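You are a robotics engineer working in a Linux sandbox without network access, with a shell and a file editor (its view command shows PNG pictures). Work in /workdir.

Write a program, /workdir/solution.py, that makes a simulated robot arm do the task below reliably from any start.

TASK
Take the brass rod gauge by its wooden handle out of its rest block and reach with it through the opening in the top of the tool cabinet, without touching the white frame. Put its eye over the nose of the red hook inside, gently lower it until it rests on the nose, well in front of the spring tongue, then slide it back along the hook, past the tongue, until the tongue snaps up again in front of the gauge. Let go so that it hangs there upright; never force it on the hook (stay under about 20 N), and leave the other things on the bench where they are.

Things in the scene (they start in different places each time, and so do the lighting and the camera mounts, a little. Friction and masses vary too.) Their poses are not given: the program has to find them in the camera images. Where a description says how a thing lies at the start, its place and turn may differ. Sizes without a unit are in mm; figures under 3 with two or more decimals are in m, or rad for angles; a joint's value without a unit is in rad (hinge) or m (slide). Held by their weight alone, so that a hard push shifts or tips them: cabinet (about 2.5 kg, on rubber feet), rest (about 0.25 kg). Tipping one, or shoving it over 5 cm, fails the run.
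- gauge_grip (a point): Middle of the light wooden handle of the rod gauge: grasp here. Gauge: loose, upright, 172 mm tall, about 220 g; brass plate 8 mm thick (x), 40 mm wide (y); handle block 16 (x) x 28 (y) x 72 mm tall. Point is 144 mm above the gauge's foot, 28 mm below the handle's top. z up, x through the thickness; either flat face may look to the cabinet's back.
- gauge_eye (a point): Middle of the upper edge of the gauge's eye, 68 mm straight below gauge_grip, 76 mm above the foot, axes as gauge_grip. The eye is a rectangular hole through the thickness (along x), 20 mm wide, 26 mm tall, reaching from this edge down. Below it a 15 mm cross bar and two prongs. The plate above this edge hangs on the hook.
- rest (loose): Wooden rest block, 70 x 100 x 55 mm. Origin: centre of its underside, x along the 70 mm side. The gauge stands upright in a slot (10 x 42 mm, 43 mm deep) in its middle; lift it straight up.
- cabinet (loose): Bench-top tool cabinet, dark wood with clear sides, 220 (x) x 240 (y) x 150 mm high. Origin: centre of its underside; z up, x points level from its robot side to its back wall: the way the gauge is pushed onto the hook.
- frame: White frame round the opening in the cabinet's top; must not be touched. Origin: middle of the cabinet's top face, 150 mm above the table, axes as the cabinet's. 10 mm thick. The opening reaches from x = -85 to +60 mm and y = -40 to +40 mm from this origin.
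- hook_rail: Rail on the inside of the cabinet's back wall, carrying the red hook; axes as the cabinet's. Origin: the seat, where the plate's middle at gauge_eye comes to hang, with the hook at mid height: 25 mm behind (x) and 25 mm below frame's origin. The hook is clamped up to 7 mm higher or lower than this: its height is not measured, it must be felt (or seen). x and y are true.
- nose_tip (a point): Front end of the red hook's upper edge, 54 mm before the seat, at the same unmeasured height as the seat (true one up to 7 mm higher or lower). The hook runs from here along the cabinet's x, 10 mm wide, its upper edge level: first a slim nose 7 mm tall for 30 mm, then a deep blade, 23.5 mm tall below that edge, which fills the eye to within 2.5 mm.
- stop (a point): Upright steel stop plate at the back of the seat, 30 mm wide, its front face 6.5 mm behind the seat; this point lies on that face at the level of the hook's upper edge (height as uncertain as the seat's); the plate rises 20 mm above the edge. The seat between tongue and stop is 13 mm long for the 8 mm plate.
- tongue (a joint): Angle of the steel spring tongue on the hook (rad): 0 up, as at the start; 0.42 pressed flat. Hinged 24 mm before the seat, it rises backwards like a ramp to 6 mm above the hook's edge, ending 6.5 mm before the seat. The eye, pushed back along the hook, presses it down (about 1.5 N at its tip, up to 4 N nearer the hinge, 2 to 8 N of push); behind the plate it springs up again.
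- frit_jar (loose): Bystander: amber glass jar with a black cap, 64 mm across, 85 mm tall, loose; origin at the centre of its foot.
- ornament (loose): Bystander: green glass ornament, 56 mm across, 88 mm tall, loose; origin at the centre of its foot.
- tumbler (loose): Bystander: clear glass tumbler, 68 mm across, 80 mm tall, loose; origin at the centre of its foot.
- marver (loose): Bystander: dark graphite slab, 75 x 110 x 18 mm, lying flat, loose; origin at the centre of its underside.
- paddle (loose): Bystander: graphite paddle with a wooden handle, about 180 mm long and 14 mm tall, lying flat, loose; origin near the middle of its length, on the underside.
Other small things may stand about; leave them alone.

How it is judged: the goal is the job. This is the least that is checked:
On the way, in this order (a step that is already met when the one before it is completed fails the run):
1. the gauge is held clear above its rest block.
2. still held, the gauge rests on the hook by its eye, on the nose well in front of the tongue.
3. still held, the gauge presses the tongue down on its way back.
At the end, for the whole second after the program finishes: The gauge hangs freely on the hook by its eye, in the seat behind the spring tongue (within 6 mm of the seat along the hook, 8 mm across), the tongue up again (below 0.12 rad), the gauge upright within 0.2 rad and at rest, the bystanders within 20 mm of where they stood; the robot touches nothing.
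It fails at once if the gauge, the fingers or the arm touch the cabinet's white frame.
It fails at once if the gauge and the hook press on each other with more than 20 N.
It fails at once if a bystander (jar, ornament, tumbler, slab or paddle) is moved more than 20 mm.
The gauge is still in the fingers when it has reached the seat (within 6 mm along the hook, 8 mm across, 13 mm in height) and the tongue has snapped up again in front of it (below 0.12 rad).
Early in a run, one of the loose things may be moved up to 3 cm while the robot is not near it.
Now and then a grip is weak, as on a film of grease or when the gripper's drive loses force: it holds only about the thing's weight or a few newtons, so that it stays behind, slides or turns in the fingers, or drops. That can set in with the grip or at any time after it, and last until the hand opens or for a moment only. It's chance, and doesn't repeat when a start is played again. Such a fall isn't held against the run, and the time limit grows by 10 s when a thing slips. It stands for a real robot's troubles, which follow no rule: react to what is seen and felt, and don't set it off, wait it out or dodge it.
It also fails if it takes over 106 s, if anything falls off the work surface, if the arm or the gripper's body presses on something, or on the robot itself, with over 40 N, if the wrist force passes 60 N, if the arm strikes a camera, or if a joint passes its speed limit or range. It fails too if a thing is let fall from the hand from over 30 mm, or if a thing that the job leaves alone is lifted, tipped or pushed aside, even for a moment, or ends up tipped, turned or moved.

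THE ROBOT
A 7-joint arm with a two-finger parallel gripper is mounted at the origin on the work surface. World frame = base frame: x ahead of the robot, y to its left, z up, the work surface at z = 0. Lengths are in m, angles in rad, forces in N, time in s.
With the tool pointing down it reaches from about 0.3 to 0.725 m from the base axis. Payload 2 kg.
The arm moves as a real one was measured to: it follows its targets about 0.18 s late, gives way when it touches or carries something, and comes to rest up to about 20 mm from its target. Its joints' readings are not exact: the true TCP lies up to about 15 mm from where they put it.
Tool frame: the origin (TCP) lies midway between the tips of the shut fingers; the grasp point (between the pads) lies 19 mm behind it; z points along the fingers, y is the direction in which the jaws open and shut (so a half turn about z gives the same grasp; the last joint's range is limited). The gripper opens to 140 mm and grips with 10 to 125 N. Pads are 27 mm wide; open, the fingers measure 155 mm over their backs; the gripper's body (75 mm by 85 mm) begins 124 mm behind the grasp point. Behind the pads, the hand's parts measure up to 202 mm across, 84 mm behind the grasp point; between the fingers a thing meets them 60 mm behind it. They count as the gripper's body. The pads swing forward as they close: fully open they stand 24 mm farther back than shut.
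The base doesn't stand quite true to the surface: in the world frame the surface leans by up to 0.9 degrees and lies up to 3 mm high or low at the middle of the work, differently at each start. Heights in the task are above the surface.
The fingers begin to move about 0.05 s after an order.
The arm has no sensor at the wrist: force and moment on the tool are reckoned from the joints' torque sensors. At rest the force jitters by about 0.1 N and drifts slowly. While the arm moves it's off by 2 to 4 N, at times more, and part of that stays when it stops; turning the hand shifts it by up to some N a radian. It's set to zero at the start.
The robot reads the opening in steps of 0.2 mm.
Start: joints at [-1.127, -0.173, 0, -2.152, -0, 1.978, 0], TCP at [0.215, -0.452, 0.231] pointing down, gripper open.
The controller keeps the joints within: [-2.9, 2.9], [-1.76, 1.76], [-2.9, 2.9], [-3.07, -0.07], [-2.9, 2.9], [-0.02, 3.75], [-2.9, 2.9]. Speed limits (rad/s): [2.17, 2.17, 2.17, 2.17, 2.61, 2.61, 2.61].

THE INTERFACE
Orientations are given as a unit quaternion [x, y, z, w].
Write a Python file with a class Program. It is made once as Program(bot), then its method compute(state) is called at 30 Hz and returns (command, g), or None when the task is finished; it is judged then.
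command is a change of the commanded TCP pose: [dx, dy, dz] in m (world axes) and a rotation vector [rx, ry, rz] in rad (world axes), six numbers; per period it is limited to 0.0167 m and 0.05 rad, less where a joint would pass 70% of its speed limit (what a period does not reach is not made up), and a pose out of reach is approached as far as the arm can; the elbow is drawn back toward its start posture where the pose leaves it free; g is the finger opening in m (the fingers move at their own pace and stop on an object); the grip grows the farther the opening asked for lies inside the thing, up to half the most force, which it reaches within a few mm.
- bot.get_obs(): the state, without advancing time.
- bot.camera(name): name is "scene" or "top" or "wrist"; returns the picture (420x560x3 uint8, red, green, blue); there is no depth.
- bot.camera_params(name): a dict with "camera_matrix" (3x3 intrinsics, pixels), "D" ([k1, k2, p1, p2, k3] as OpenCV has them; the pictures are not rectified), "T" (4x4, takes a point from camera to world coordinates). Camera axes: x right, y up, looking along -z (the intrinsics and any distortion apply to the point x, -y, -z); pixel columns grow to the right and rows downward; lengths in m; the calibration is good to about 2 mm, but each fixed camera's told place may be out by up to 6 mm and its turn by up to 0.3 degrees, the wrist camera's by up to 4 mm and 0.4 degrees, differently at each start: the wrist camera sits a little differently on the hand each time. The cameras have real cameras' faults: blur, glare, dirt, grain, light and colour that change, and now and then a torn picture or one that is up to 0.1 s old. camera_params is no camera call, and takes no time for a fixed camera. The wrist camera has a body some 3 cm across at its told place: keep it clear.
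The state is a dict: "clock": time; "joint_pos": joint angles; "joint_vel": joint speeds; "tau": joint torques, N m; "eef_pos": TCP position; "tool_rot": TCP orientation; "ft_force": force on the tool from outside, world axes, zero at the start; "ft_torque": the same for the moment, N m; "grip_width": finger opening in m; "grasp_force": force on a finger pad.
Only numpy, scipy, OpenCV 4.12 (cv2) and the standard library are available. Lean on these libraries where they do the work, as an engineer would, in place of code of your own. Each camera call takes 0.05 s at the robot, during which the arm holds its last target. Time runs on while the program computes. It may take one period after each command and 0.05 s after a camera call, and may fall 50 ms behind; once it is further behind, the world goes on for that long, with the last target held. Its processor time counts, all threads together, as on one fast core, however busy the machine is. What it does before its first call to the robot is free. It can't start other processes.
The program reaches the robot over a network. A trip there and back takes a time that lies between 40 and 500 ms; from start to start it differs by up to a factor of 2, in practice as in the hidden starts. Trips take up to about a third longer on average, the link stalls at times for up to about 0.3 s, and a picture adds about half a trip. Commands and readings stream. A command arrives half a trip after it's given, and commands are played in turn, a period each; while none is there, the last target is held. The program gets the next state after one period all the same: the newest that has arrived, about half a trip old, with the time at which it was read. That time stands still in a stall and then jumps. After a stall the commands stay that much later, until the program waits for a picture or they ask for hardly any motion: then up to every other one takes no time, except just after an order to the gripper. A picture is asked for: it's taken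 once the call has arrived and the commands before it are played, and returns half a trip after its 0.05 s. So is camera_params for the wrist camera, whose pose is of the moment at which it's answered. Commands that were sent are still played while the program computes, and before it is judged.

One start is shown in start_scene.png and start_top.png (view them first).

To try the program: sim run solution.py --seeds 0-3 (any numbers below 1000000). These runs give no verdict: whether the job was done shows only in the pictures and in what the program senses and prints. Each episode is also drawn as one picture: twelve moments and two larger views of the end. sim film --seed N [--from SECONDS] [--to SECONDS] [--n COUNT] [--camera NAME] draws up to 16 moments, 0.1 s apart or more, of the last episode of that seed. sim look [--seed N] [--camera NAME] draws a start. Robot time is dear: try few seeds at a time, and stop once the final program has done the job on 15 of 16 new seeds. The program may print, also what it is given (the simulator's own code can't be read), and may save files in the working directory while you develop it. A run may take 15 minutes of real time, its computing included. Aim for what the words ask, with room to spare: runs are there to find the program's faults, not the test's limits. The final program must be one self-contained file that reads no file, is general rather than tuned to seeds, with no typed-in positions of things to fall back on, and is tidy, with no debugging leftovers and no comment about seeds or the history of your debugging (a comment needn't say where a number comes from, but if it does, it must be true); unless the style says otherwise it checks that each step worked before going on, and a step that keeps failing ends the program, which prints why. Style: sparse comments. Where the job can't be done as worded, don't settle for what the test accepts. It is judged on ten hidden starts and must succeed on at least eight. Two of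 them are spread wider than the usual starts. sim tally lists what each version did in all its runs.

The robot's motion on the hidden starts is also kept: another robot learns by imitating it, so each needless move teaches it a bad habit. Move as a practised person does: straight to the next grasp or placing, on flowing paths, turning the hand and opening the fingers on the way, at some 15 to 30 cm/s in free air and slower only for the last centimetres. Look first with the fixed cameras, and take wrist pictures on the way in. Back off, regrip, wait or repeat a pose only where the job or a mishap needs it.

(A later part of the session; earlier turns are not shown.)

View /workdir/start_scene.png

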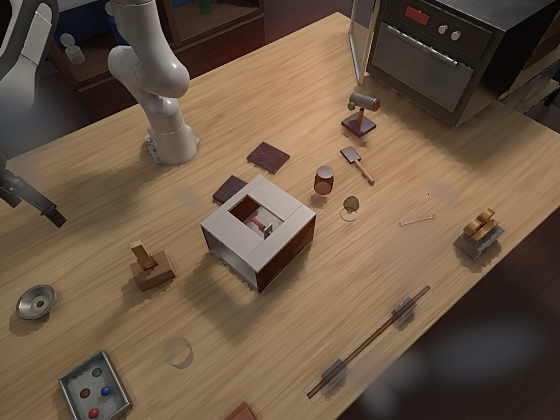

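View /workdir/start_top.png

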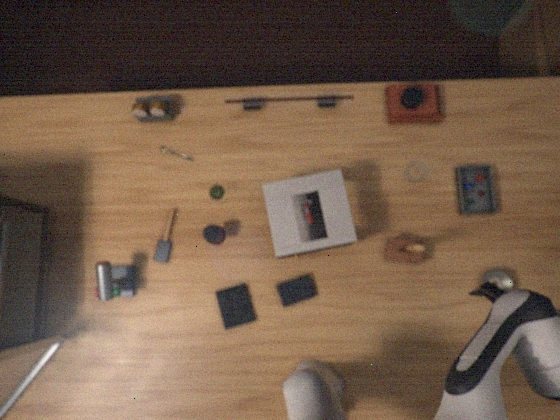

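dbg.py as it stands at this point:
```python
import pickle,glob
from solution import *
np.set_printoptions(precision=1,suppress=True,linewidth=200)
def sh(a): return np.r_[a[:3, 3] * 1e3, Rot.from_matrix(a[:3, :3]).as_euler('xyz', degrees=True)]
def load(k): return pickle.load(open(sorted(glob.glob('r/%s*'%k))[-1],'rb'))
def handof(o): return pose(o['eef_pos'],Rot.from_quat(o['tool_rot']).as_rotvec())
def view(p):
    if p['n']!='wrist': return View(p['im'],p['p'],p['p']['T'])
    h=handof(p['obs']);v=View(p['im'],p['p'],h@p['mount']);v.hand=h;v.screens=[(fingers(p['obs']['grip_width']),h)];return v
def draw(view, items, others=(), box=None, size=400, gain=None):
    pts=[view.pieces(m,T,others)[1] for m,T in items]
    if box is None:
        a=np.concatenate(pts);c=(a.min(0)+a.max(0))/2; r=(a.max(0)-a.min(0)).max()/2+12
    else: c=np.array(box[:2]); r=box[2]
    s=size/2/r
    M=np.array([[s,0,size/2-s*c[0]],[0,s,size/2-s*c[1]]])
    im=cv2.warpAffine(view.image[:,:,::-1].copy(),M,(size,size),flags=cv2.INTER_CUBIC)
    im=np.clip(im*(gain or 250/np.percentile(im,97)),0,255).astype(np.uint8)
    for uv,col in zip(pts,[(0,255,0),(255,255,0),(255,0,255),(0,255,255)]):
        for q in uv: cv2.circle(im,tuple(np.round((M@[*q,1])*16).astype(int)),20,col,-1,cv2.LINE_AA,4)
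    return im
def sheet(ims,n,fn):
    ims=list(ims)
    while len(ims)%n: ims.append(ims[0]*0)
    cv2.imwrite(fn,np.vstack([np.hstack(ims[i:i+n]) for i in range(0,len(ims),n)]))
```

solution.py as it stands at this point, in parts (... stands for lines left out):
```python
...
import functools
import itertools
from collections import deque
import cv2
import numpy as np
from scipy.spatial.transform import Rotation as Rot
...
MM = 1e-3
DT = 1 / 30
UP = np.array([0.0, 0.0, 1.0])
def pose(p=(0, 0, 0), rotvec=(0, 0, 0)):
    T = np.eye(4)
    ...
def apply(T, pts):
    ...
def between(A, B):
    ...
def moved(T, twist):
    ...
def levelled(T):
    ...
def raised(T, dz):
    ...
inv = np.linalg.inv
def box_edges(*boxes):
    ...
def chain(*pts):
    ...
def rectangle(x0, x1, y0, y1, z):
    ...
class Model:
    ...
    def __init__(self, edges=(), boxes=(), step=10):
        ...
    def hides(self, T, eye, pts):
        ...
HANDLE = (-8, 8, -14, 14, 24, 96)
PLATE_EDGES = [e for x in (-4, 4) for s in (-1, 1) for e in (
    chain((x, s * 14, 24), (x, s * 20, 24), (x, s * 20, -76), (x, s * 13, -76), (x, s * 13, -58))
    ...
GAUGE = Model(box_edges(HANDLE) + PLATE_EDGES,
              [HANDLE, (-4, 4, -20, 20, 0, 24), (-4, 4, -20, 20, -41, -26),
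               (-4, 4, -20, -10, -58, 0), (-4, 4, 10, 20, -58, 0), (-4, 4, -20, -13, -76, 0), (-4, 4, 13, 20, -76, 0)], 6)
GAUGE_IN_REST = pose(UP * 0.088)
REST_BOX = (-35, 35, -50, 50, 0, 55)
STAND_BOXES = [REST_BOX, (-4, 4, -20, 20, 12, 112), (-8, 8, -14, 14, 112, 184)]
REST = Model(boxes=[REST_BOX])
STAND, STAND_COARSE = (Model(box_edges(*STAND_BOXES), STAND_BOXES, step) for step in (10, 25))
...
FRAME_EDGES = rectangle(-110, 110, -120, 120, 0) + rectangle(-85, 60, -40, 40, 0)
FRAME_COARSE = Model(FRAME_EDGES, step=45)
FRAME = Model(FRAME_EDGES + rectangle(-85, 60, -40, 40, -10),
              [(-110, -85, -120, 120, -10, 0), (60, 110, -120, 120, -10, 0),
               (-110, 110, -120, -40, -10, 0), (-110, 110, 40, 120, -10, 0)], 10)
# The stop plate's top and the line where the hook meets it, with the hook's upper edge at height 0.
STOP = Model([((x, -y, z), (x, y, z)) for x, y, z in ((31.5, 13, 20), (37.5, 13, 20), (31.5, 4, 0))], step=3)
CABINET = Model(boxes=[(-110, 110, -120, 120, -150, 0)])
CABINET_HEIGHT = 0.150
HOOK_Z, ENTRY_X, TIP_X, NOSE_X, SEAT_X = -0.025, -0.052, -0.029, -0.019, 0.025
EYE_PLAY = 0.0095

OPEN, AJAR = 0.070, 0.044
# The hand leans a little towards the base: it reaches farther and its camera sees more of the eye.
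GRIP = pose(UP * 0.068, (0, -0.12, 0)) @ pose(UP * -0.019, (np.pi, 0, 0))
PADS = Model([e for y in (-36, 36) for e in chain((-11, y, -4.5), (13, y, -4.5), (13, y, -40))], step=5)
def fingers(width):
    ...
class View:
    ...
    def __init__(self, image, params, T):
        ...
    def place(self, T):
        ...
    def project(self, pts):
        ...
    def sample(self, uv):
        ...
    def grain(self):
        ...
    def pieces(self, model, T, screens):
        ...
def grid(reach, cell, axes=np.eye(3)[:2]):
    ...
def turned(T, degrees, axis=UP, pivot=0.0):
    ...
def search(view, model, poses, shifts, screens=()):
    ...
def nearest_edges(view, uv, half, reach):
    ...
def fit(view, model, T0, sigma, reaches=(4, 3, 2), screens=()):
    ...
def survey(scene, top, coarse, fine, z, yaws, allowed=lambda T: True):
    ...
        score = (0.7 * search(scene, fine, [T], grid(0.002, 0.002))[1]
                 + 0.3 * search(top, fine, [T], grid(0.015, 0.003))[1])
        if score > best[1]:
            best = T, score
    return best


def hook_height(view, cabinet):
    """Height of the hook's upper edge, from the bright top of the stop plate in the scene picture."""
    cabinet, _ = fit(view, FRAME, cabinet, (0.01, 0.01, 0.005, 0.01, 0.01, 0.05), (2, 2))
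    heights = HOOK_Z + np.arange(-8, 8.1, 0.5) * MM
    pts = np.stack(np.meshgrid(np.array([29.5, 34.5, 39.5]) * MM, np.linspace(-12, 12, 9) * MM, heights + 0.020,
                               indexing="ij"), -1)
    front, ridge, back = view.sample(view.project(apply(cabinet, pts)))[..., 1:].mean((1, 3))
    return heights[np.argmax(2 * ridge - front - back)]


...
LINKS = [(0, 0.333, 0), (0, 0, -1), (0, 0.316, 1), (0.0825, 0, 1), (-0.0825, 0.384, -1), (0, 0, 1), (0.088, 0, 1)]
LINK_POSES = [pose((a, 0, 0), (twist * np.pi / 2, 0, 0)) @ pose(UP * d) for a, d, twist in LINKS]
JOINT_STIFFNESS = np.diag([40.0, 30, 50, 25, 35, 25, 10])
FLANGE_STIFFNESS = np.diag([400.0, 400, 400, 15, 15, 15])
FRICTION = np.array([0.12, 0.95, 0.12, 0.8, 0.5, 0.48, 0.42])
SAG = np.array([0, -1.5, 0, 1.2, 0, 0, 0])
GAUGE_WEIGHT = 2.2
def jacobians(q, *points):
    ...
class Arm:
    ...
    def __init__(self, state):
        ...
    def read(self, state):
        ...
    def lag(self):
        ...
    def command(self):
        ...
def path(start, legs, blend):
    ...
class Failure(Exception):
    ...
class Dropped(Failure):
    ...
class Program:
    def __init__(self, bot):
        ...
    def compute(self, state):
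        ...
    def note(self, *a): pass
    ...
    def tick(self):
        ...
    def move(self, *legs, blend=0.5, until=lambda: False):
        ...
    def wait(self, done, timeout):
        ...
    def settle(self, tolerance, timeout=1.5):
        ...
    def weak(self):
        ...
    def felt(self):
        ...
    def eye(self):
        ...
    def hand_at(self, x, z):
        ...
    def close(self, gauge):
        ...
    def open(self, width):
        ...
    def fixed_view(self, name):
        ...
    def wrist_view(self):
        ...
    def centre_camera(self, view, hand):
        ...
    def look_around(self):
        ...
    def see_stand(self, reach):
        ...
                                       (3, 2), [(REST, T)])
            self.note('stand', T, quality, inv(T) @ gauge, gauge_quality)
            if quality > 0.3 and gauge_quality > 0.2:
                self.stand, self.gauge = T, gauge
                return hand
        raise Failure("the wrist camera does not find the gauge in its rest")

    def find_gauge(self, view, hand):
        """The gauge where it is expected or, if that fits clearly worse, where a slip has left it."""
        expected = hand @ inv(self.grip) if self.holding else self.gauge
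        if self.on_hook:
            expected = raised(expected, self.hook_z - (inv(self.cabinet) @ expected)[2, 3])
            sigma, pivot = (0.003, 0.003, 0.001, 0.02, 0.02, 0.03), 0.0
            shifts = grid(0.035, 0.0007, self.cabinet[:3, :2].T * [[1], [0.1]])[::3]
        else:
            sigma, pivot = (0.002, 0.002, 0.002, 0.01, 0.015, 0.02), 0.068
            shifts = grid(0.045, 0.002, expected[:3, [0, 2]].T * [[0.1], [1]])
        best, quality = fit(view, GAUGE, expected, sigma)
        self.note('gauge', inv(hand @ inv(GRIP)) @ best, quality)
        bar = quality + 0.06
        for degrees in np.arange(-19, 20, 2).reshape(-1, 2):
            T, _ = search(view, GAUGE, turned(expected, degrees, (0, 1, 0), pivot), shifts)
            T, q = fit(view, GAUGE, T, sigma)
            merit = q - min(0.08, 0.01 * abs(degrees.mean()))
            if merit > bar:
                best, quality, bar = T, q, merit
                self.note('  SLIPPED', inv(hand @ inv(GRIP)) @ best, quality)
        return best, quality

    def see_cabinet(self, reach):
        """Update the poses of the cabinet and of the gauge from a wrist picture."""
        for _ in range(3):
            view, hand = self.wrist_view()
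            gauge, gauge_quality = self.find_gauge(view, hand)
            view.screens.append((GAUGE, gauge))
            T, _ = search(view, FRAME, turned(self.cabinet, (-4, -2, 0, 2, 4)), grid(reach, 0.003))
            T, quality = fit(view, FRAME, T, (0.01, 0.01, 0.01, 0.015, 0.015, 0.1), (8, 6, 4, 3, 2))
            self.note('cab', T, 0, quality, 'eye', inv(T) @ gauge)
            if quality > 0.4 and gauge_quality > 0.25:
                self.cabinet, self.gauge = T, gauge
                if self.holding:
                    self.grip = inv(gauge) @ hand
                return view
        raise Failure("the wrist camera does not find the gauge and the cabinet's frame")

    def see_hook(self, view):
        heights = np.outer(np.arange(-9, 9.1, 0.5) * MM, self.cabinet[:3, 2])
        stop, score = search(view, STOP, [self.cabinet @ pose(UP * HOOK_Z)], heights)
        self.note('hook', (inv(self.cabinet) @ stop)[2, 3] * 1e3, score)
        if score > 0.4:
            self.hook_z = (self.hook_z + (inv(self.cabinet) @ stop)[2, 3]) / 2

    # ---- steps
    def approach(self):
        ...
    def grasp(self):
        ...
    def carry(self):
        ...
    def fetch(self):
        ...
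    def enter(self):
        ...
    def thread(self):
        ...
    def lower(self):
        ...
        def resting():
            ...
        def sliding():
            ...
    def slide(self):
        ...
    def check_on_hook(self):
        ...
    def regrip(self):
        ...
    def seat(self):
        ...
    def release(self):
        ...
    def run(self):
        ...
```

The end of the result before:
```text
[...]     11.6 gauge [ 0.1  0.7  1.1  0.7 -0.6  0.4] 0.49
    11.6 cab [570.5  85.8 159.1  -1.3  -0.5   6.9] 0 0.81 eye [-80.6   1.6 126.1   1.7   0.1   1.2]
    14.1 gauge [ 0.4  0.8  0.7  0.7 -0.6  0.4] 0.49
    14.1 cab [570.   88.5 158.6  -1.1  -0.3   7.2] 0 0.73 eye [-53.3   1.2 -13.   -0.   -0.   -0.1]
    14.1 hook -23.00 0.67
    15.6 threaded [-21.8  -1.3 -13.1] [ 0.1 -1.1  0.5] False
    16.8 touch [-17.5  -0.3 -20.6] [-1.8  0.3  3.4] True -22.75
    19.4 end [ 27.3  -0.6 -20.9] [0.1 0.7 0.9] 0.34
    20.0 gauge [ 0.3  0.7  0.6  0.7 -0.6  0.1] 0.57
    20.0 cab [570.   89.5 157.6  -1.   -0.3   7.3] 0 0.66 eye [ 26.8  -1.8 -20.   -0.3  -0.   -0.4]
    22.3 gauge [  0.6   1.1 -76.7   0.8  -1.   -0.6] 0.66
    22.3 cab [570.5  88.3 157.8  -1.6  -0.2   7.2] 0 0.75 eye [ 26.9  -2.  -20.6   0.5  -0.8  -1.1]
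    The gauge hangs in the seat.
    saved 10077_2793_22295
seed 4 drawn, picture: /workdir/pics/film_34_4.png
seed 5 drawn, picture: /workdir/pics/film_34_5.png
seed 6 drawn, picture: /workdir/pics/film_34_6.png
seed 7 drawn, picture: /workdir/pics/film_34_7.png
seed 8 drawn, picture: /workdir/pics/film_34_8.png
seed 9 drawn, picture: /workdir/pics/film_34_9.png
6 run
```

```bash
cd /workdir; cat > v6.py <<'E'
import sys
from dbg import *
ims=[]
for key in sys.argv[1:]:
    log,pics,notes=load(key)
    for _,k,a in [n for n in notes if n[2][0]=='cab']:
        v=view(pics[k-1]);g=a[1]@a[5];c=v.project(apply(g,[(0,0,.03)]))[0]
        ims.append(draw(v,[(GAUGE,g)],size=450,box=(*c,65)))
sheet(ims,4,'pics/z.png')
E
python v6.py 9968 10026; python - <<'E'
from dbg import *
log,pics,notes=load('9968')
for _,k,a in notes:
    if a[0]=='  slide': print(a)
for l in log[-110::4]: s=l[0];print('%.2f'%s['clock'],sh(handof(s)),l[1][:3,3]*1e3,s['ft_force'],s['grip_width'],s['grasp_force'])
E
sim film --seed 5 --from 16 --to 22.9 --n 12 --camera wrist
```

View /workdir/pics/z.png

```text
('  slide', np.float64(-17.874854775239466), array([-17.6,  -0.1, -29. ]), array([0.2, 0.2, 0.4]), np.float64(0.0))
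('  slide', np.float64(-14.4081881085728), array([-16. ,  -0.1, -29.3]), array([-0.7,  0.2,  0.8]), np.float64(0.0))
('  slide', np.float64(-9.208188108572799), array([-15.5,  -0.1, -29.3]), array([-0. ,  1.2, -2.3]), np.float64(0.0))
('  slide', np.float64(-4.008188108572799), array([-16.7,  -0.1, -29.3]), array([ 0.8,  0.9, -2. ]), np.float64(0.001811762401029217))
('  slide', np.float64(1.1918118914272005), array([-14.2,  -0.1, -29.4]), array([ 0.7, -0.3, -1.7]), np.float64(0.0))
('  slide', np.float64(6.3918118914272), array([-10.4,  -0.1, -29.8]), array([-0.1,  1.1, -0.8]), np.float64(0.0))
('  slide', np.float64(11.5918118914272), array([ -5.5,  -0. , -30.2]), array([-0.4,  0.2, -1.5]), np.float64(0.018104042502216186))
('  slide', np.float64(16.7918118914272), array([ -0.7,   0.3, -30.3]), array([ 0.8,  0.7, -2.3]), np.float64(0.031035081840788535))
('  slide', np.float64(21.99181189142721), array([  4.4,   0.4, -30.3]), array([ 1.9, -0.8, -1.9]), np.float64(0.030361109765908126))
('  slide', np.float64(27.19181189142722), array([  9.7,   0.5, -30.4]), array([ 0.2,  1.6, -1. ]), np.float64(0.033466185881971255))
('  slide', 31.0, array([ 12.2,   0.5, -30.4]), array([-2.4, -0.7,  1.2]), np.float64(0.09531738286252502))
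('  slide', 31.0, array([ 15.5,   0.6, -30.2]), array([-2. , -0.7, -0.6]), np.float64(0.4336289024420942))
('  slide', 31.0, array([ 21.5,   0.5, -30.6]), array([ 1. ,  1.1, -1.8]), np.float64(0.7863026587633883))
('  slide', 31.0, array([ 25. ,   0.4, -30.6]), array([-0.3,  0.9, -2.2]), np.float64(1.1057030820394564))
('  slide', 31.0, array([ 26.6,   0.3, -30.4]), array([-0.2,  0.9, -4.4]), np.float64(1.6152181757901565))
('  slide', 31.0, array([ 28.6,   0.1, -30.4]), array([ 0.5,  0.2, -5. ]), np.float64(1.9545759961065217))
('  slide', 31.0, array([ 30.4,   0. , -30.2]), array([ 1.2, -0.4, -5.6]), np.float64(2.1275068806104596))
('  slide', 31.0, array([ 31.7,   0. , -30.1]), array([ 0.3, -0.3, -4.3]), np.float64(2.1558260024271125))
('  slide', 31.0, array([ 32.2,   0. , -30. ]), array([ 0.2,  0.5, -4.7]), np.float64(2.109361051753029))
16.76 [569.6  -6.9 172.3 179.7  -7.3  -7.3] [587.7  -9.5 174.2] [-4.4 -3.9  3. ] 0.026642 62.219839096069336
16.89 [570.9  -7.1 172.4 179.7  -7.   -7.3] [588.9  -9.6 174.2] [-6.2 -3.3  3.7] 0.026642 62.25030541419983
17.02 [572.6  -7.3 172.4 179.7  -6.9  -7.3] [588.9  -9.6 174.2] [-5.9 -3.3  2.8] 0.026642 62.26952791213989
17.16 [576.6  -7.7 172.7 179.7  -7.   -7.3] [588.9  -9.6 174.2] [-3.8 -2.6  1.8] 0.026642 62.28086829185486
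17.27 [580.1  -8.2 172.4 179.7  -7.   -7.3] [588.9  -9.6 174.2] [-2.5 -1.9  0.8] 0.026642 62.27563977241516
17.42 [583.5  -8.7 172.4 179.7  -7.1  -7.3] [588.9  -9.6 174.2] [-3.5 -1.9  0.9] 0.026642 62.277889251708984
17.56 [583.7  -8.8 172.5 179.7  -7.1  -7.3] [588.9  -9.6 174.2] [-3.6 -2.4 -0.2] 0.026642 62.282341718673706
17.69 [584.8  -9.  172.7 179.7  -7.3  -7.3] [588.9  -9.6 174.2] [-3.7 -1.9 -1.8] 0.026642 62.238954305648804
17.82 [586.2  -9.3 172.8 179.7  -7.6  -7.3] [588.9  -9.6 174.2] [-3.8 -2.3 -2.3] 0.026642 62.2156298160553
17.93 [586.9  -9.4 172.8 179.7  -7.7  -7.2] [588.9  -9.6 174.2] [-2.5 -2.2 -2.4] 0.026642 62.19970107078552
18.07 [588.1  -9.6 173.  179.7  -8.   -7.2] [588.9  -9.6 174.2] [-2.4 -3.5 -3.1] 0.026642 62.164467573165894
18.23 [589.   -9.7 173.1 179.7  -8.1  -7.2] [588.9  -9.6 174.2] [-3.6 -3.6 -1.7] 0.026642 62.14218020439148
18.35 [589.4  -9.8 173.2 179.7  -8.2  -7.2] [588.9  -9.6 174.2] [-3.2 -2.6 -1.7] 0.026642 62.13156223297119
18.49 [589.6  -9.8 173.2 179.7  -8.3  -7.2] [588.9  -9.6 174.2] [-3.3 -2.4 -2.2] 0.026642 62.12319016456604
18.61 [589.6  -9.8 173.2 179.7  -8.3  -7.2] [589.9  -9.8 174.2] [-3.2 -2.5 -2.1] 0.026642 62.12268948554993
19.37 [591.   -9.7 172.8 179.6  -7.9  -7.2] [590.1  -9.8 174.2] [-2.9 -1.9  0.2] 0.026642 62.11152791976929
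19.48 [591.1  -9.6 172.8 179.6  -7.9  -7.2] [590.1  -9.8 174.2] [-2.7 -2.5  0.5] 0.026642 62.11162447929382
19.62 [591.1  -9.6 172.7 179.6  -7.9  -7.2] [590.1  -9.8 174.2] [-2.4 -2.3  0.2] 0.036503 0.0
19.75 [590.8  -9.5 172.5 179.6  -7.8  -7.2] [590.1  -9.8 176.2] [-1.4 -2.3  1.3] 0.043942 0.0
19.89 [590.2  -9.4 172.4 179.6  -7.7  -7.2] [590.1  -9.8 184.8] [-2.2 -2.8  0.6] 0.043942 0.0
20.03 [589.9  -9.4 172.3 179.6  -7.7  -7.2] [590.1  -9.8 201.3] [-1.7 -3.1  0.6] 0.043942 0.0
20.16 [589.8  -9.4 172.8 179.6  -7.6  -7.2] [590.1  -9.8 221.8] [-1.8 -2.1  0.2] 0.043942 0.0
20.29 [589.9  -9.4 176.7 179.6  -7.5  -7.2] [590.1  -9.8 238.4] [-2.7 -2.8 -1.4] 0.043942 0.0
20.43 [590.1  -9.6 189.3 179.5  -7.4  -7.2] [590.1  -9.8 247.2] [-1.2 -4.  -1.2] 0.043942 0.0
20.56 [590.2 -10.  207.8 179.4  -7.4  -7.3] [590.1  -9.8 249.2] [-0.4 -2.1 -0.6] 0.043942 0.0
20.70 [590.2 -10.3 230.7 179.4  -7.5  -7.3] [590.1  -9.8 249.2] [-1.1 -4.   0.4] 0.043942 0.0
20.83 [590.  -10.4 245.6 179.4  -7.8  -7.4] [590.1  -9.8 249.2] [-2.2 -2.9  0.2] 0.043942 0.0
20.95 [590.  -10.4 250.7 179.4  -7.8  -7.3] [590.1  -9.8 249.2] [-1.7 -3.4 -0.4] 0.043942 0.0
picture: /workdir/pics/part_1_5.png
```

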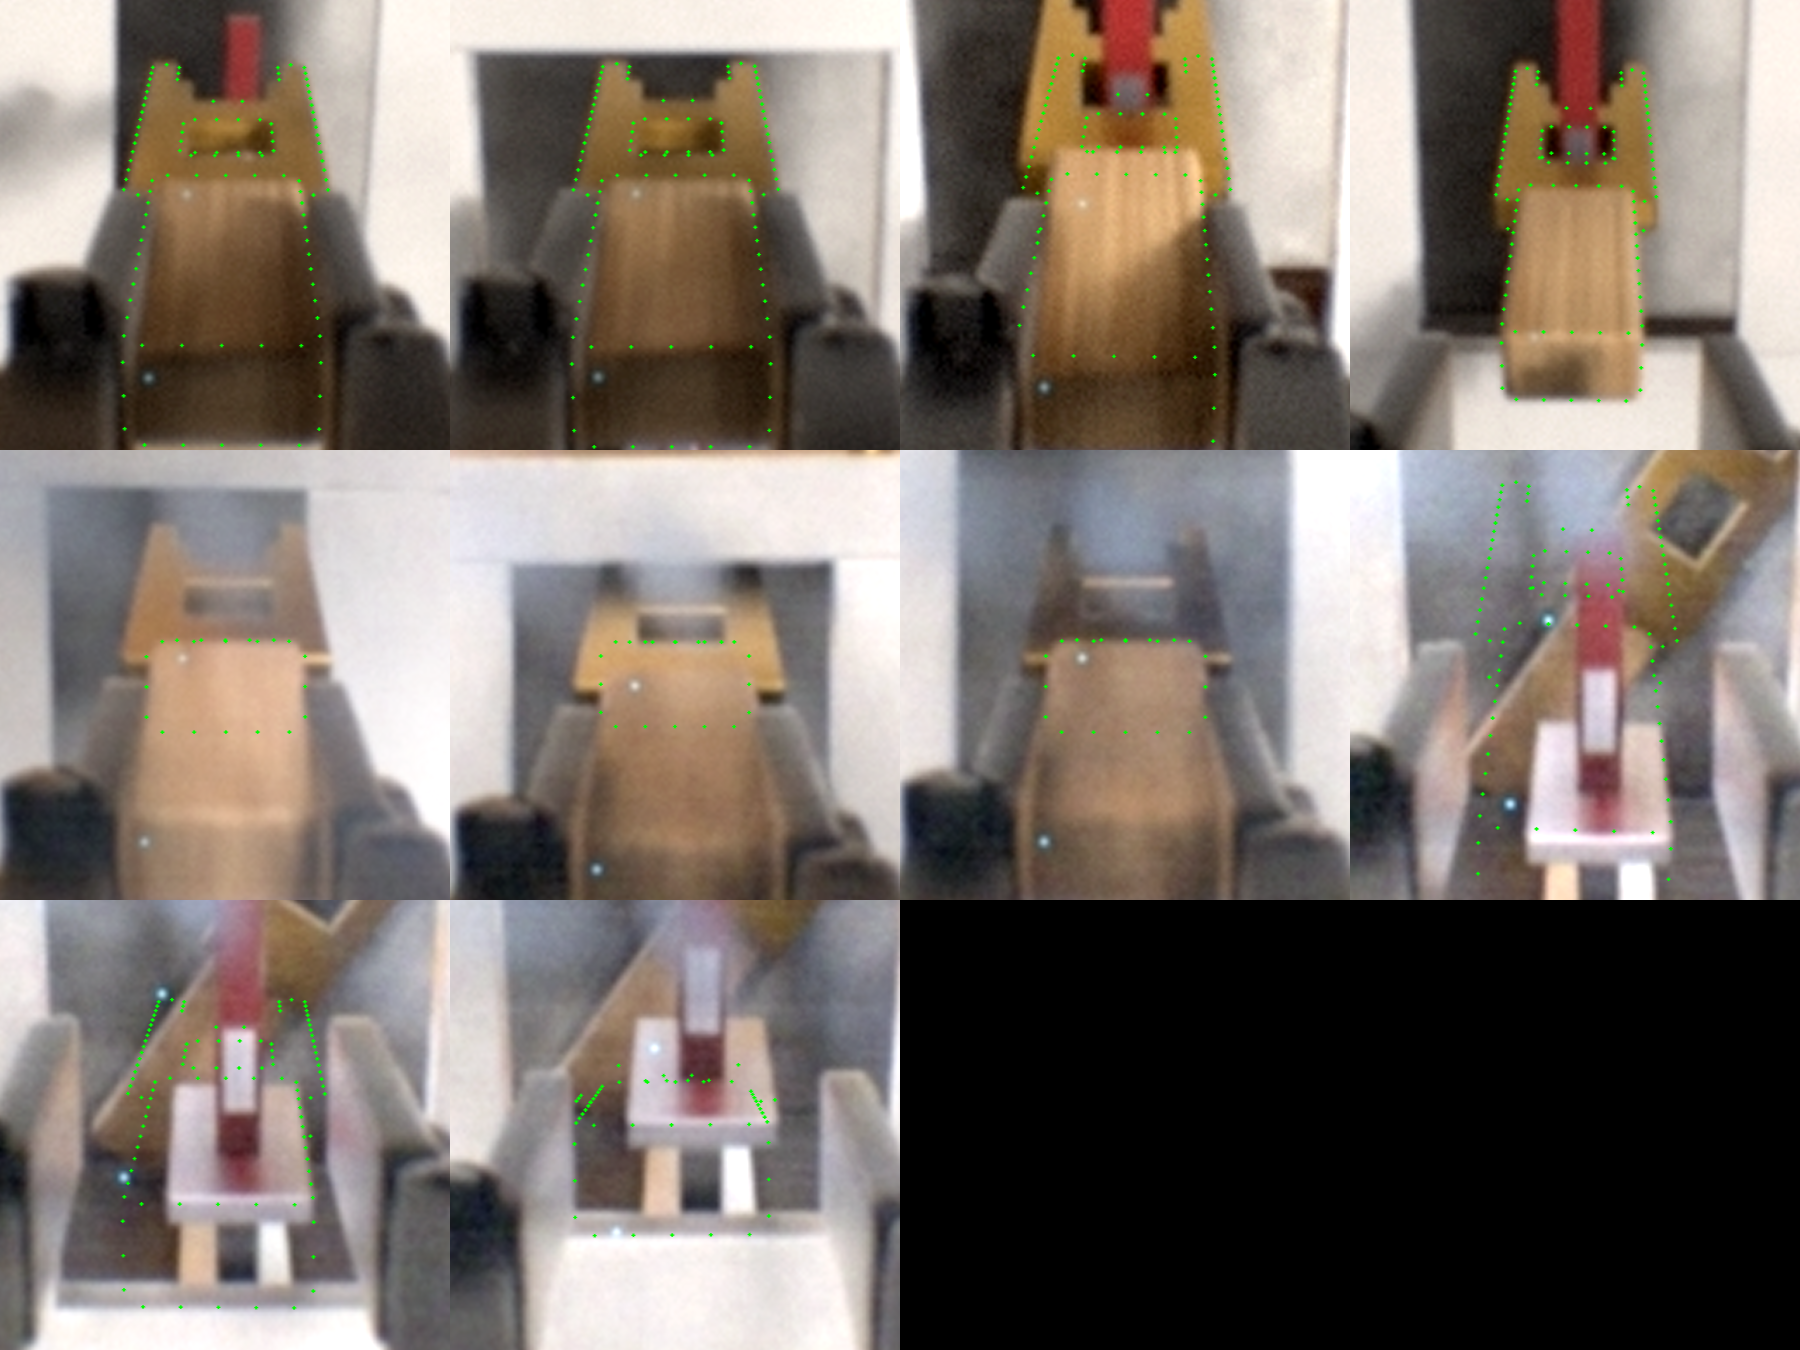

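```bash
cd /workdir; cat > ds.py <<'E'
from dbg import *
def items():
    for f in sorted(glob.glob('r/*.pkl')):
        log,pics,notes=pickle.load(open(f,'rb'))
        for j,(_,k,a) in enumerate([n for n in notes if n[2][0]=='cab']):
            yield f[2:-4],j,pics[k-1],a[1],a[1]@a[5]
E
cat > v7.py <<'E'
from ds import *
ims=[]
for key,j,p,cab,g in items():
    if key[-5:]<'22000' and key[:4] in('9775','1002'): continue
    v=view(p);im=cv2.GaussianBlur(v.image,(0,0),1)
    uv=v.project(apply(cab,[(x,y,0) for x in(-.1,-.07,-.04) for y in(-.1,-.07,.07,.1)]))
    white=np.median(v.sample(uv),0)
    L=np.log((im+10)/(white+10));y=L[...,1]-L[...,2]+.3*(L[...,0]-L[...,1])
    a=np.clip(v.image[150:350,215:345,::-1]*255/white.max(),0,255).astype(np.uint8)
    b=cv2.applyColorMap(np.clip(y[150:350,215:345]*400+40,0,255).astype(np.uint8),cv2.COLORMAP_VIRIDIS)
    ims.append(np.hstack([a,b]))
sheet(ims,8,'pics/z.png')
E
python v7.py
```

View /workdir/pics/z.png

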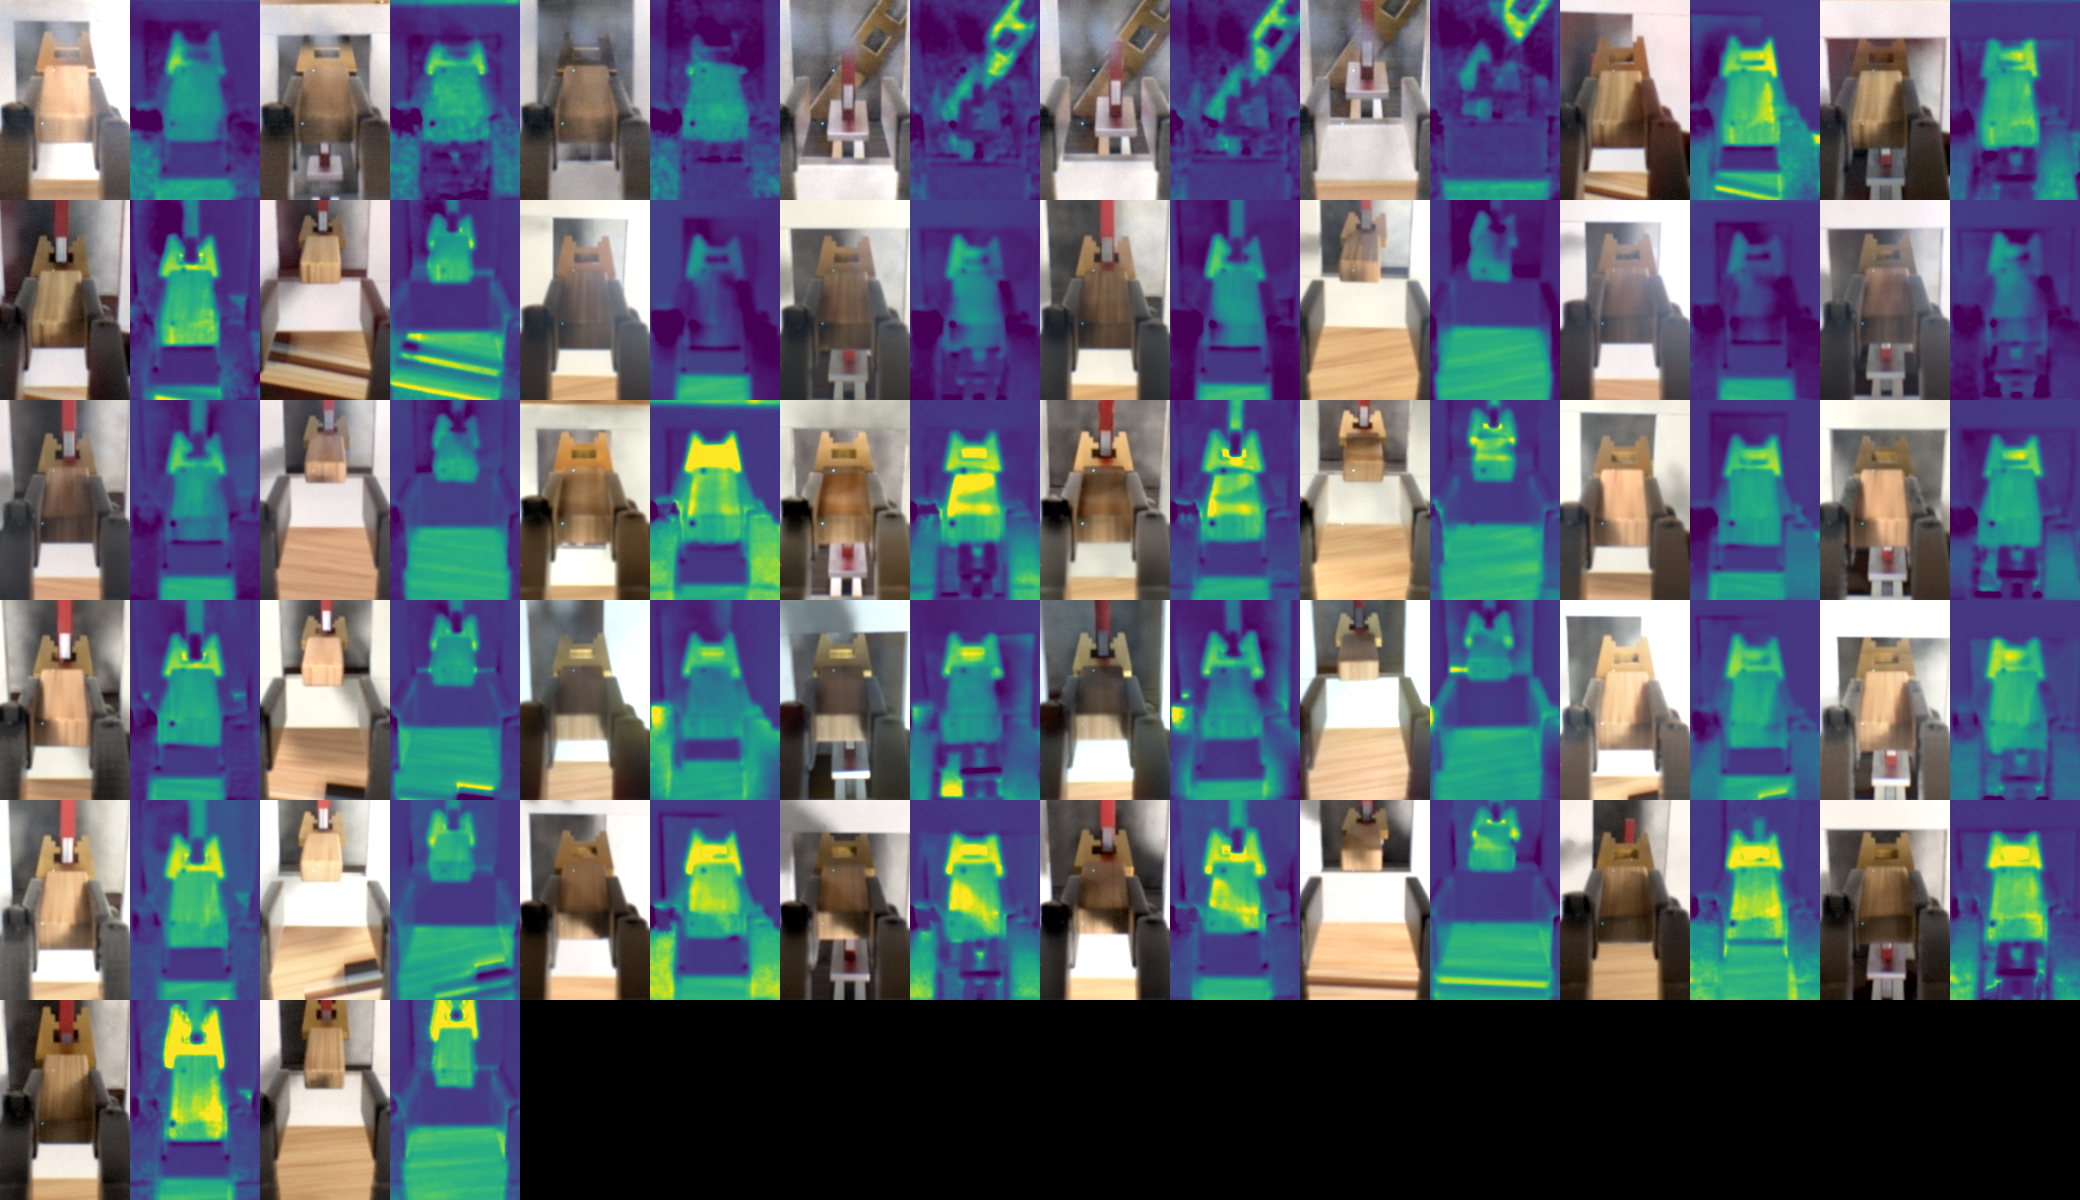

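```bash
cd /workdir; python - <<'E'
s=open('solution.py').read()
def rep(a,b):
    global s
    assert a in s,a
    s=s.replace(a,b)
rep('''def hook_height(''','''def silhouette(view, model, T):
    mask = np.zeros(view.image.shape[:2], np.uint8)
    for box in model.boxes:
        corners = view.project(apply(T, list(itertools.product(*box))))
        cv2.fillConvexPoly(mask, cv2.convexHull((corners * 8).astype(np.int32)), 1, shift=3)
    return mask


def gauge_colour(view, cabinet, gauge):
    """Over the cabinet's top: +1 where the picture is as yellow as the gauge, -1 where it is grey. Elsewhere 0."""
    yellow = cv2.transform(np.log(cv2.GaussianBlur(view.image, (0, 0), 1.0) + 10), np.array([[0.3, 0.7, -1.0]]))
    top = silhouette(view, LID, cabinet) > 0
    around = cv2.dilate(silhouette(view, GAUGE, gauge), np.ones((41, 15), np.uint8)) > 0
    grey, full = np.percentile(yellow[around], (15, 75))
    return np.clip((yellow - grey) / max(0.3 * (full - grey), 0.04) - 1.3, -1, 1) * top


def locate_gauge(view, cabinet, expected, hook_z=None):
    """The gauge where it is expected or, if that fits clearly worse, where a slip has left it: slid and turned
    between the pads or, given the hook's height, anywhere along the hook. Returns its pose and a score."""
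    if hook_z is None:
        sigma, pivot = (0.002, 0.002, 0.002, 0.01, 0.015, 0.02), 0.068
        shifts = grid(0.045, 0.002, expected[:3, [0, 2]].T * [[0.1], [1]])
    else:
        expected = raised(expected, hook_z - (inv(cabinet) @ expected)[2, 3])
        sigma, pivot = (0.003, 0.003, 0.001, 0.02, 0.025, 0.03), 0.0
        shifts = np.array([cabinet[:3, :2] @ (x, y) for x in np.arange(-45, 20, 0.8) for y in (-3, -1.5, 0, 1.5, 3)]) * MM
    colour = gauge_colour(view, cabinet, expected)
    area = silhouette(view, GAUGE, expected).sum()

    def judge(T):
        T, quality = fit(view, GAUGE, T, sigma)
        return T, quality + 0.6 * cv2.sumElems(colour * silhouette(view, GAUGE, T))[0] / area

    best, score = judge(expected)
    bar = score + 0.07
    for degrees in np.arange(-9, 36, 1.5).reshape(-1, 2):
        T, merit = judge(search(view, GAUGE, turned(expected, degrees, (0, 1, 0), pivot), shifts)[0])
        if merit > bar:
            best, score, bar = T, merit, merit
    return best, score


def hook_height(''')
rep("CABINET = Model(","LID = Model(boxes=[(-110, 110, -120, 120, -1, 0)])\nCABINET = Model(")
a=s.index('    def find_gauge');b=s.index('    def see_hook')
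s=s[:a]+'''    def see_cabinet(self, reach):
        """Update the poses of the cabinet and of the gauge from a wrist picture."""
        for _ in range(3):
            view, hand = self.wrist_view()
            expected = hand @ inv(self.grip) if self.holding else self.gauge
            screens = [(GAUGE, expected)]
            T, _ = search(view, FRAME, turned(self.cabinet, (-4, -2, 0, 2, 4)), grid(reach, 0.003), screens)
            T, quality = fit(view, FRAME, T, (0.01, 0.01, 0.01, 0.015, 0.015, 0.1), (8, 6, 4, 3, 2), screens)
            gauge, score = locate_gauge(view, T, expected, self.hook_z if self.on_hook else None)
            self.note('cab', T, score, quality, 'eye', inv(T) @ gauge, 'change', inv(expected) @ gauge)
            if quality > 0.4 and score > 0.55:
                self.cabinet, self.gauge = T, gauge
                if self.holding:
                    self.grip = inv(gauge) @ hand
                view.screens.append((GAUGE, gauge))
                return view
        raise Failure("the wrist camera does not find the gauge and the cabinet's frame")

'''+s[b:]
open('solution.py','w').write(s)
E
cat > v8.py <<'E'
from ds import *
import time
rng=np.random.default_rng(0);bad=0;n=0;ims=[]
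for key,j,p,cab,g in items():
    v=view(p);hz=None if j<2 else (inv(cab)@g)[2,3]
    special=key=='10026_3000_22289' or (key=='9968_3167_22280' and j>=2)
    if key=='10026_3000_22289' and j<3: g=v.hand@inv(GRIP);hz=None
    t=time.process_time();T,sc=locate_gauge(v,cab,g,hz);t=time.process_time()-t
    out=[]
    if special or abs(sh(inv(g)@T)).max()>4: ims.append(draw(v,[(GAUGE,T)],size=400,box=(280,230,80)))
    for r in range(4):
        if hz is None: d=turned(pose((rng.uniform(-.002,.002),0,-[.008,.015,.025,.035][r])),[rng.uniform(-2,2)+(r==1)*10],(0,1,0),.068)[0]
        else: d=pose((-[.004,.008,.012,.025][r],0,0),(0,np.radians([3,7,10,20][r]),0))
        E=T@inv(d)
        T2,s2=locate_gauge(v,cab,E,hz);e=sh(inv(T)@T2)[[0,2,4]];ok=(abs(e)<(3,6,4)).all();n+=1;bad+=not ok
        out.append('ok' if ok else '%s %.2f'%(e,s2))
    print(key,j,sh(inv(g)@T)[[0,2,4]],'%.2f t%.2f'%(sc,t),*out, sh(inv(cab)@T) if special else '')
print(bad,n);sheet(ims,4,'pics/z.png')
E
OMP_NUM_THREADS=1 python v8.py
```

View /workdir/pics/z.png

```text
10026_3000_21935 0 [-0.1  0.5 -0.1] 0.84 t0.09 ok [  4.1 -10.5   0.7] 0.85 ok ok 
10026_3000_21935 1 [-0.2  0.1 -0.4] 0.90 t0.09 ok ok ok ok 
10026_3000_21935 2 [-0.2  0.3 -0.4] 0.90 t0.07 ok [ 6.3  0.3 -5.1] 0.94 ok [4.9 1.1 5. ] 0.96 
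10026_3000_21935 3 [-0.1  0.1 -0. ] 0.94 t0.07 ok ok ok ok 
10026_3000_22289 0 [-1.2  5.4 -1.5] 0.93 t0.09 ok ok ok ok [-79.5  11.4 130.    1.2  -0.3   0.7]
10026_3000_22289 1 [-1.3  5.  -1.5] 0.92 t0.09 ok ok [-1.3 25.2  0.4] 0.64 [-0.8 34.   1.3] 0.51 [-59.3   2.1  44.9  -0.4  17.8  -0.7]
10026_3000_22289 2 [-0.6  2.7 -1.1] 0.93 t0.09 ok ok ok ok [-21.1   0.6  31.4   0.2  17.9   0.5]
10026_3000_22289 3 [ 0.4 -0.7  0.1] 0.50 t0.07 [ 4.7  0.3 -2.9] 0.48 [ 7.   1.  -6.2] 0.45 [11.7  1.3 -9.7] 0.41 [ 33.5   3.8 -28.4] 0.50 [-10.4  -4.8 -19.5  -0.9   3.5  -2.3]
10026_3000_22289 4 [ 0.3  0.4 -0.3] 0.46 t0.07 [-6.6  1.2 -6.9] 0.47 ok [-12.4   1.4  -3.5] 0.59 [-8.8  0.9  5.3] 0.63 [ 15.3  -2.1 -17.1   1.7  -9.6   0.8]
10026_3000_22289 5 [13.5 -4.6 -7.5] 0.50 t0.07 [-23.9  12.3   4.9] 0.54 [ 7.3 -4.7 -4.2] 0.51 [ 7.3 -4.5 -4.2] 0.53 [ 7.3 -4.6 -4.2] 0.57 [ 52.7  -7.4 -16.5  -0.3 -26.8   0.5]
10051_3122_21895 0 [ 0.9 -3.  -0.3] 1.03 t0.09 ok ok ok ok 
10051_3122_21895 1 [ 1.1 -3.  -0.2] 1.06 t0.09 ok ok ok ok 
10051_3122_21895 2 [ 0.2 -1.3 -0.6] 1.02 t0.07 ok ok ok ok 
10051_3122_21895 3 [-0.  -0.2 -0.1] 1.15 t0.07 ok ok ok ok 
10068_2959_21925 0 [-0.7  0.7 -0.4] 0.66 t0.08 [-0.3 10.5  5.5] 0.70 [-0.5 11.4  5.3] 0.66 [-0.2 24.5  0.5] 0.53 [0.5 8.5 5.8] 0.38 
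10068_2959_21925 1 [ 0.  -0.3 -0.1] 0.91 t0.09 ok ok ok ok 
10068_2959_21925 2 [-0.  -0.7 -0.3] 0.92 t0.07 ok ok ok ok 
10068_2959_21925 3 [-0.  -0.1 -0. ] 1.08 t0.07 ok ok ok ok 
10077_2793_22295 0 [-0.1  0.2 -0. ] 0.66 t0.09 [-0.9 35.8 -2.6] 0.67 [-1.5 36.  -2.3] 0.70 [-1.  36.  -2.6] 0.61 [-0.7 36.1 -2.9] 0.55 
10077_2793_22295 1 [ 0.  -0.1  0. ] 0.84 t0.09 ok ok [ 2.3 -6.1  0.7] 0.86 ok 
10077_2793_22295 2 [ 0.1 -0.2  0. ] 0.99 t0.07 ok ok ok ok 
10077_2793_22295 3 [-0.   0.2 -0. ] 1.15 t0.07 ok ok ok ok 
10152_2732_22274 0 [ 0.2  0.4 -0.1] 1.07 t0.09 ok ok ok ok 
10152_2732_22274 1 [ 0.3 -0.8  0.1] 1.06 t0.09 ok ok ok ok 
10152_2732_22274 2 [ 0.2 -0.5  0. ] 1.07 t0.07 ok ok ok ok 
10152_2732_22274 3 [-0.1  0.4 -0.1] 1.19 t0.07 ok ok ok ok 
10286_2912_22292 0 [ 1.  -0.7  0.1] 1.00 t0.09 [ 3.4 -9.3  1.4] 1.01 [ 3.2 -8.6  1.2] 1.16 [ 3.3 -8.8  1.3] 0.92 [ 3.3 -8.8  1.3] 0.86 
10286_2912_22292 1 [ 0.1 -0.1 -0.1] 1.05 t0.09 ok [ 2.8 -9.9  1.9] 1.14 [ 2.1 -7.9  1.6] 0.89 ok 
10286_2912_22292 2 [ 0.2 -0.4  0. ] 1.06 t0.07 ok ok ok ok 
10286_2912_22292 3 [-0.1  0.4 -0. ] 1.19 t0.07 ok ok ok ok 
9775_3207_21947 0 [-0.4 -0.1  0.3] 0.97 t0.09 [-2.   7.4  0.9] 0.81 ok ok ok 
9775_3207_21947 1 [ 0.5 -1.2 -0.1] 1.05 t0.10 ok ok [-2.9  7.5 -1.3] 0.95 ok 
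9775_3207_21947 2 [-0.1 -0.2 -0.2] 0.97 t0.07 ok ok ok ok 
9775_3207_21947 3 [-0.2 -0.1 -0. ] 1.08 t0.07 ok ok ok ok 
9775_3207_22275 0 [ 0.1 -0.2  0. ] 1.05 t0.09 ok ok ok ok 
9775_3207_22275 1 [ 0.2 -0.3  0. ] 1.10 t0.09 ok ok ok ok 
9775_3207_22275 2 [ 0.1 -0.3  0.1] 1.01 t0.07 ok ok ok ok 
9775_3207_22275 3 [-0.1  0.3 -0. ] 1.09 t0.07 ok ok ok ok 
9905_3001_21893 0 [ 0.3 -2.8 -0.4] 0.97 t0.08 ok ok ok ok 
9905_3001_21893 1 [ 0.8 -2.8 -0.4] 1.00 t0.08 ok ok ok ok 
9905_3001_21893 2 [-0.1 -0.6 -0.7] 1.01 t0.07 ok ok ok ok 
9905_3001_21893 3 [-0.7 -0.1 -0. ] 1.11 t0.07 ok ok ok ok 
9937_3052_21926 0 [-0.6 -0.1 -0.4] 1.03 t0.08 ok ok ok ok 
9937_3052_21926 1 [ 0.5 -1.9 -1.1] 1.09 t0.08 ok ok ok ok 
9937_3052_21926 2 [-0.  -0.7 -0.5] 1.08 t0.07 ok ok ok ok 
9937_3052_21926 3 [-0.3 -0.3 -0. ] 1.15 t0.07 ok ok ok ok 
9968_3167_22280 0 [-0.2  0.6 -0.1] 1.10 t0.08 ok [ 3.4 -9.2  1.2] 1.17 [ 3.3 -8.7  1.2] 0.95 [ 3.5 -9.5  1.3] 0.91 
9968_3167_22280 1 [-0.   0.2 -0. ] 1.06 t0.08 [ 2.6 -8.3  1.3] 1.00 ok [  3.7 -10.1   1.2] 0.97 [ 2.4 -6.6  0.9] 0.93 
9968_3167_22280 2 [-9.   0.2  7.9] 1.09 t0.07 ok ok ok ok [ 18.7  -1.1 -26.   -0.1   8.5  -1. ]
9968_3167_22280 3 [-0.2  0.1  0.1] 1.22 t0.07 ok ok ok ok [ 20.9  -0.9 -29.    0.3   9.7  -1.1]
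39 200
```

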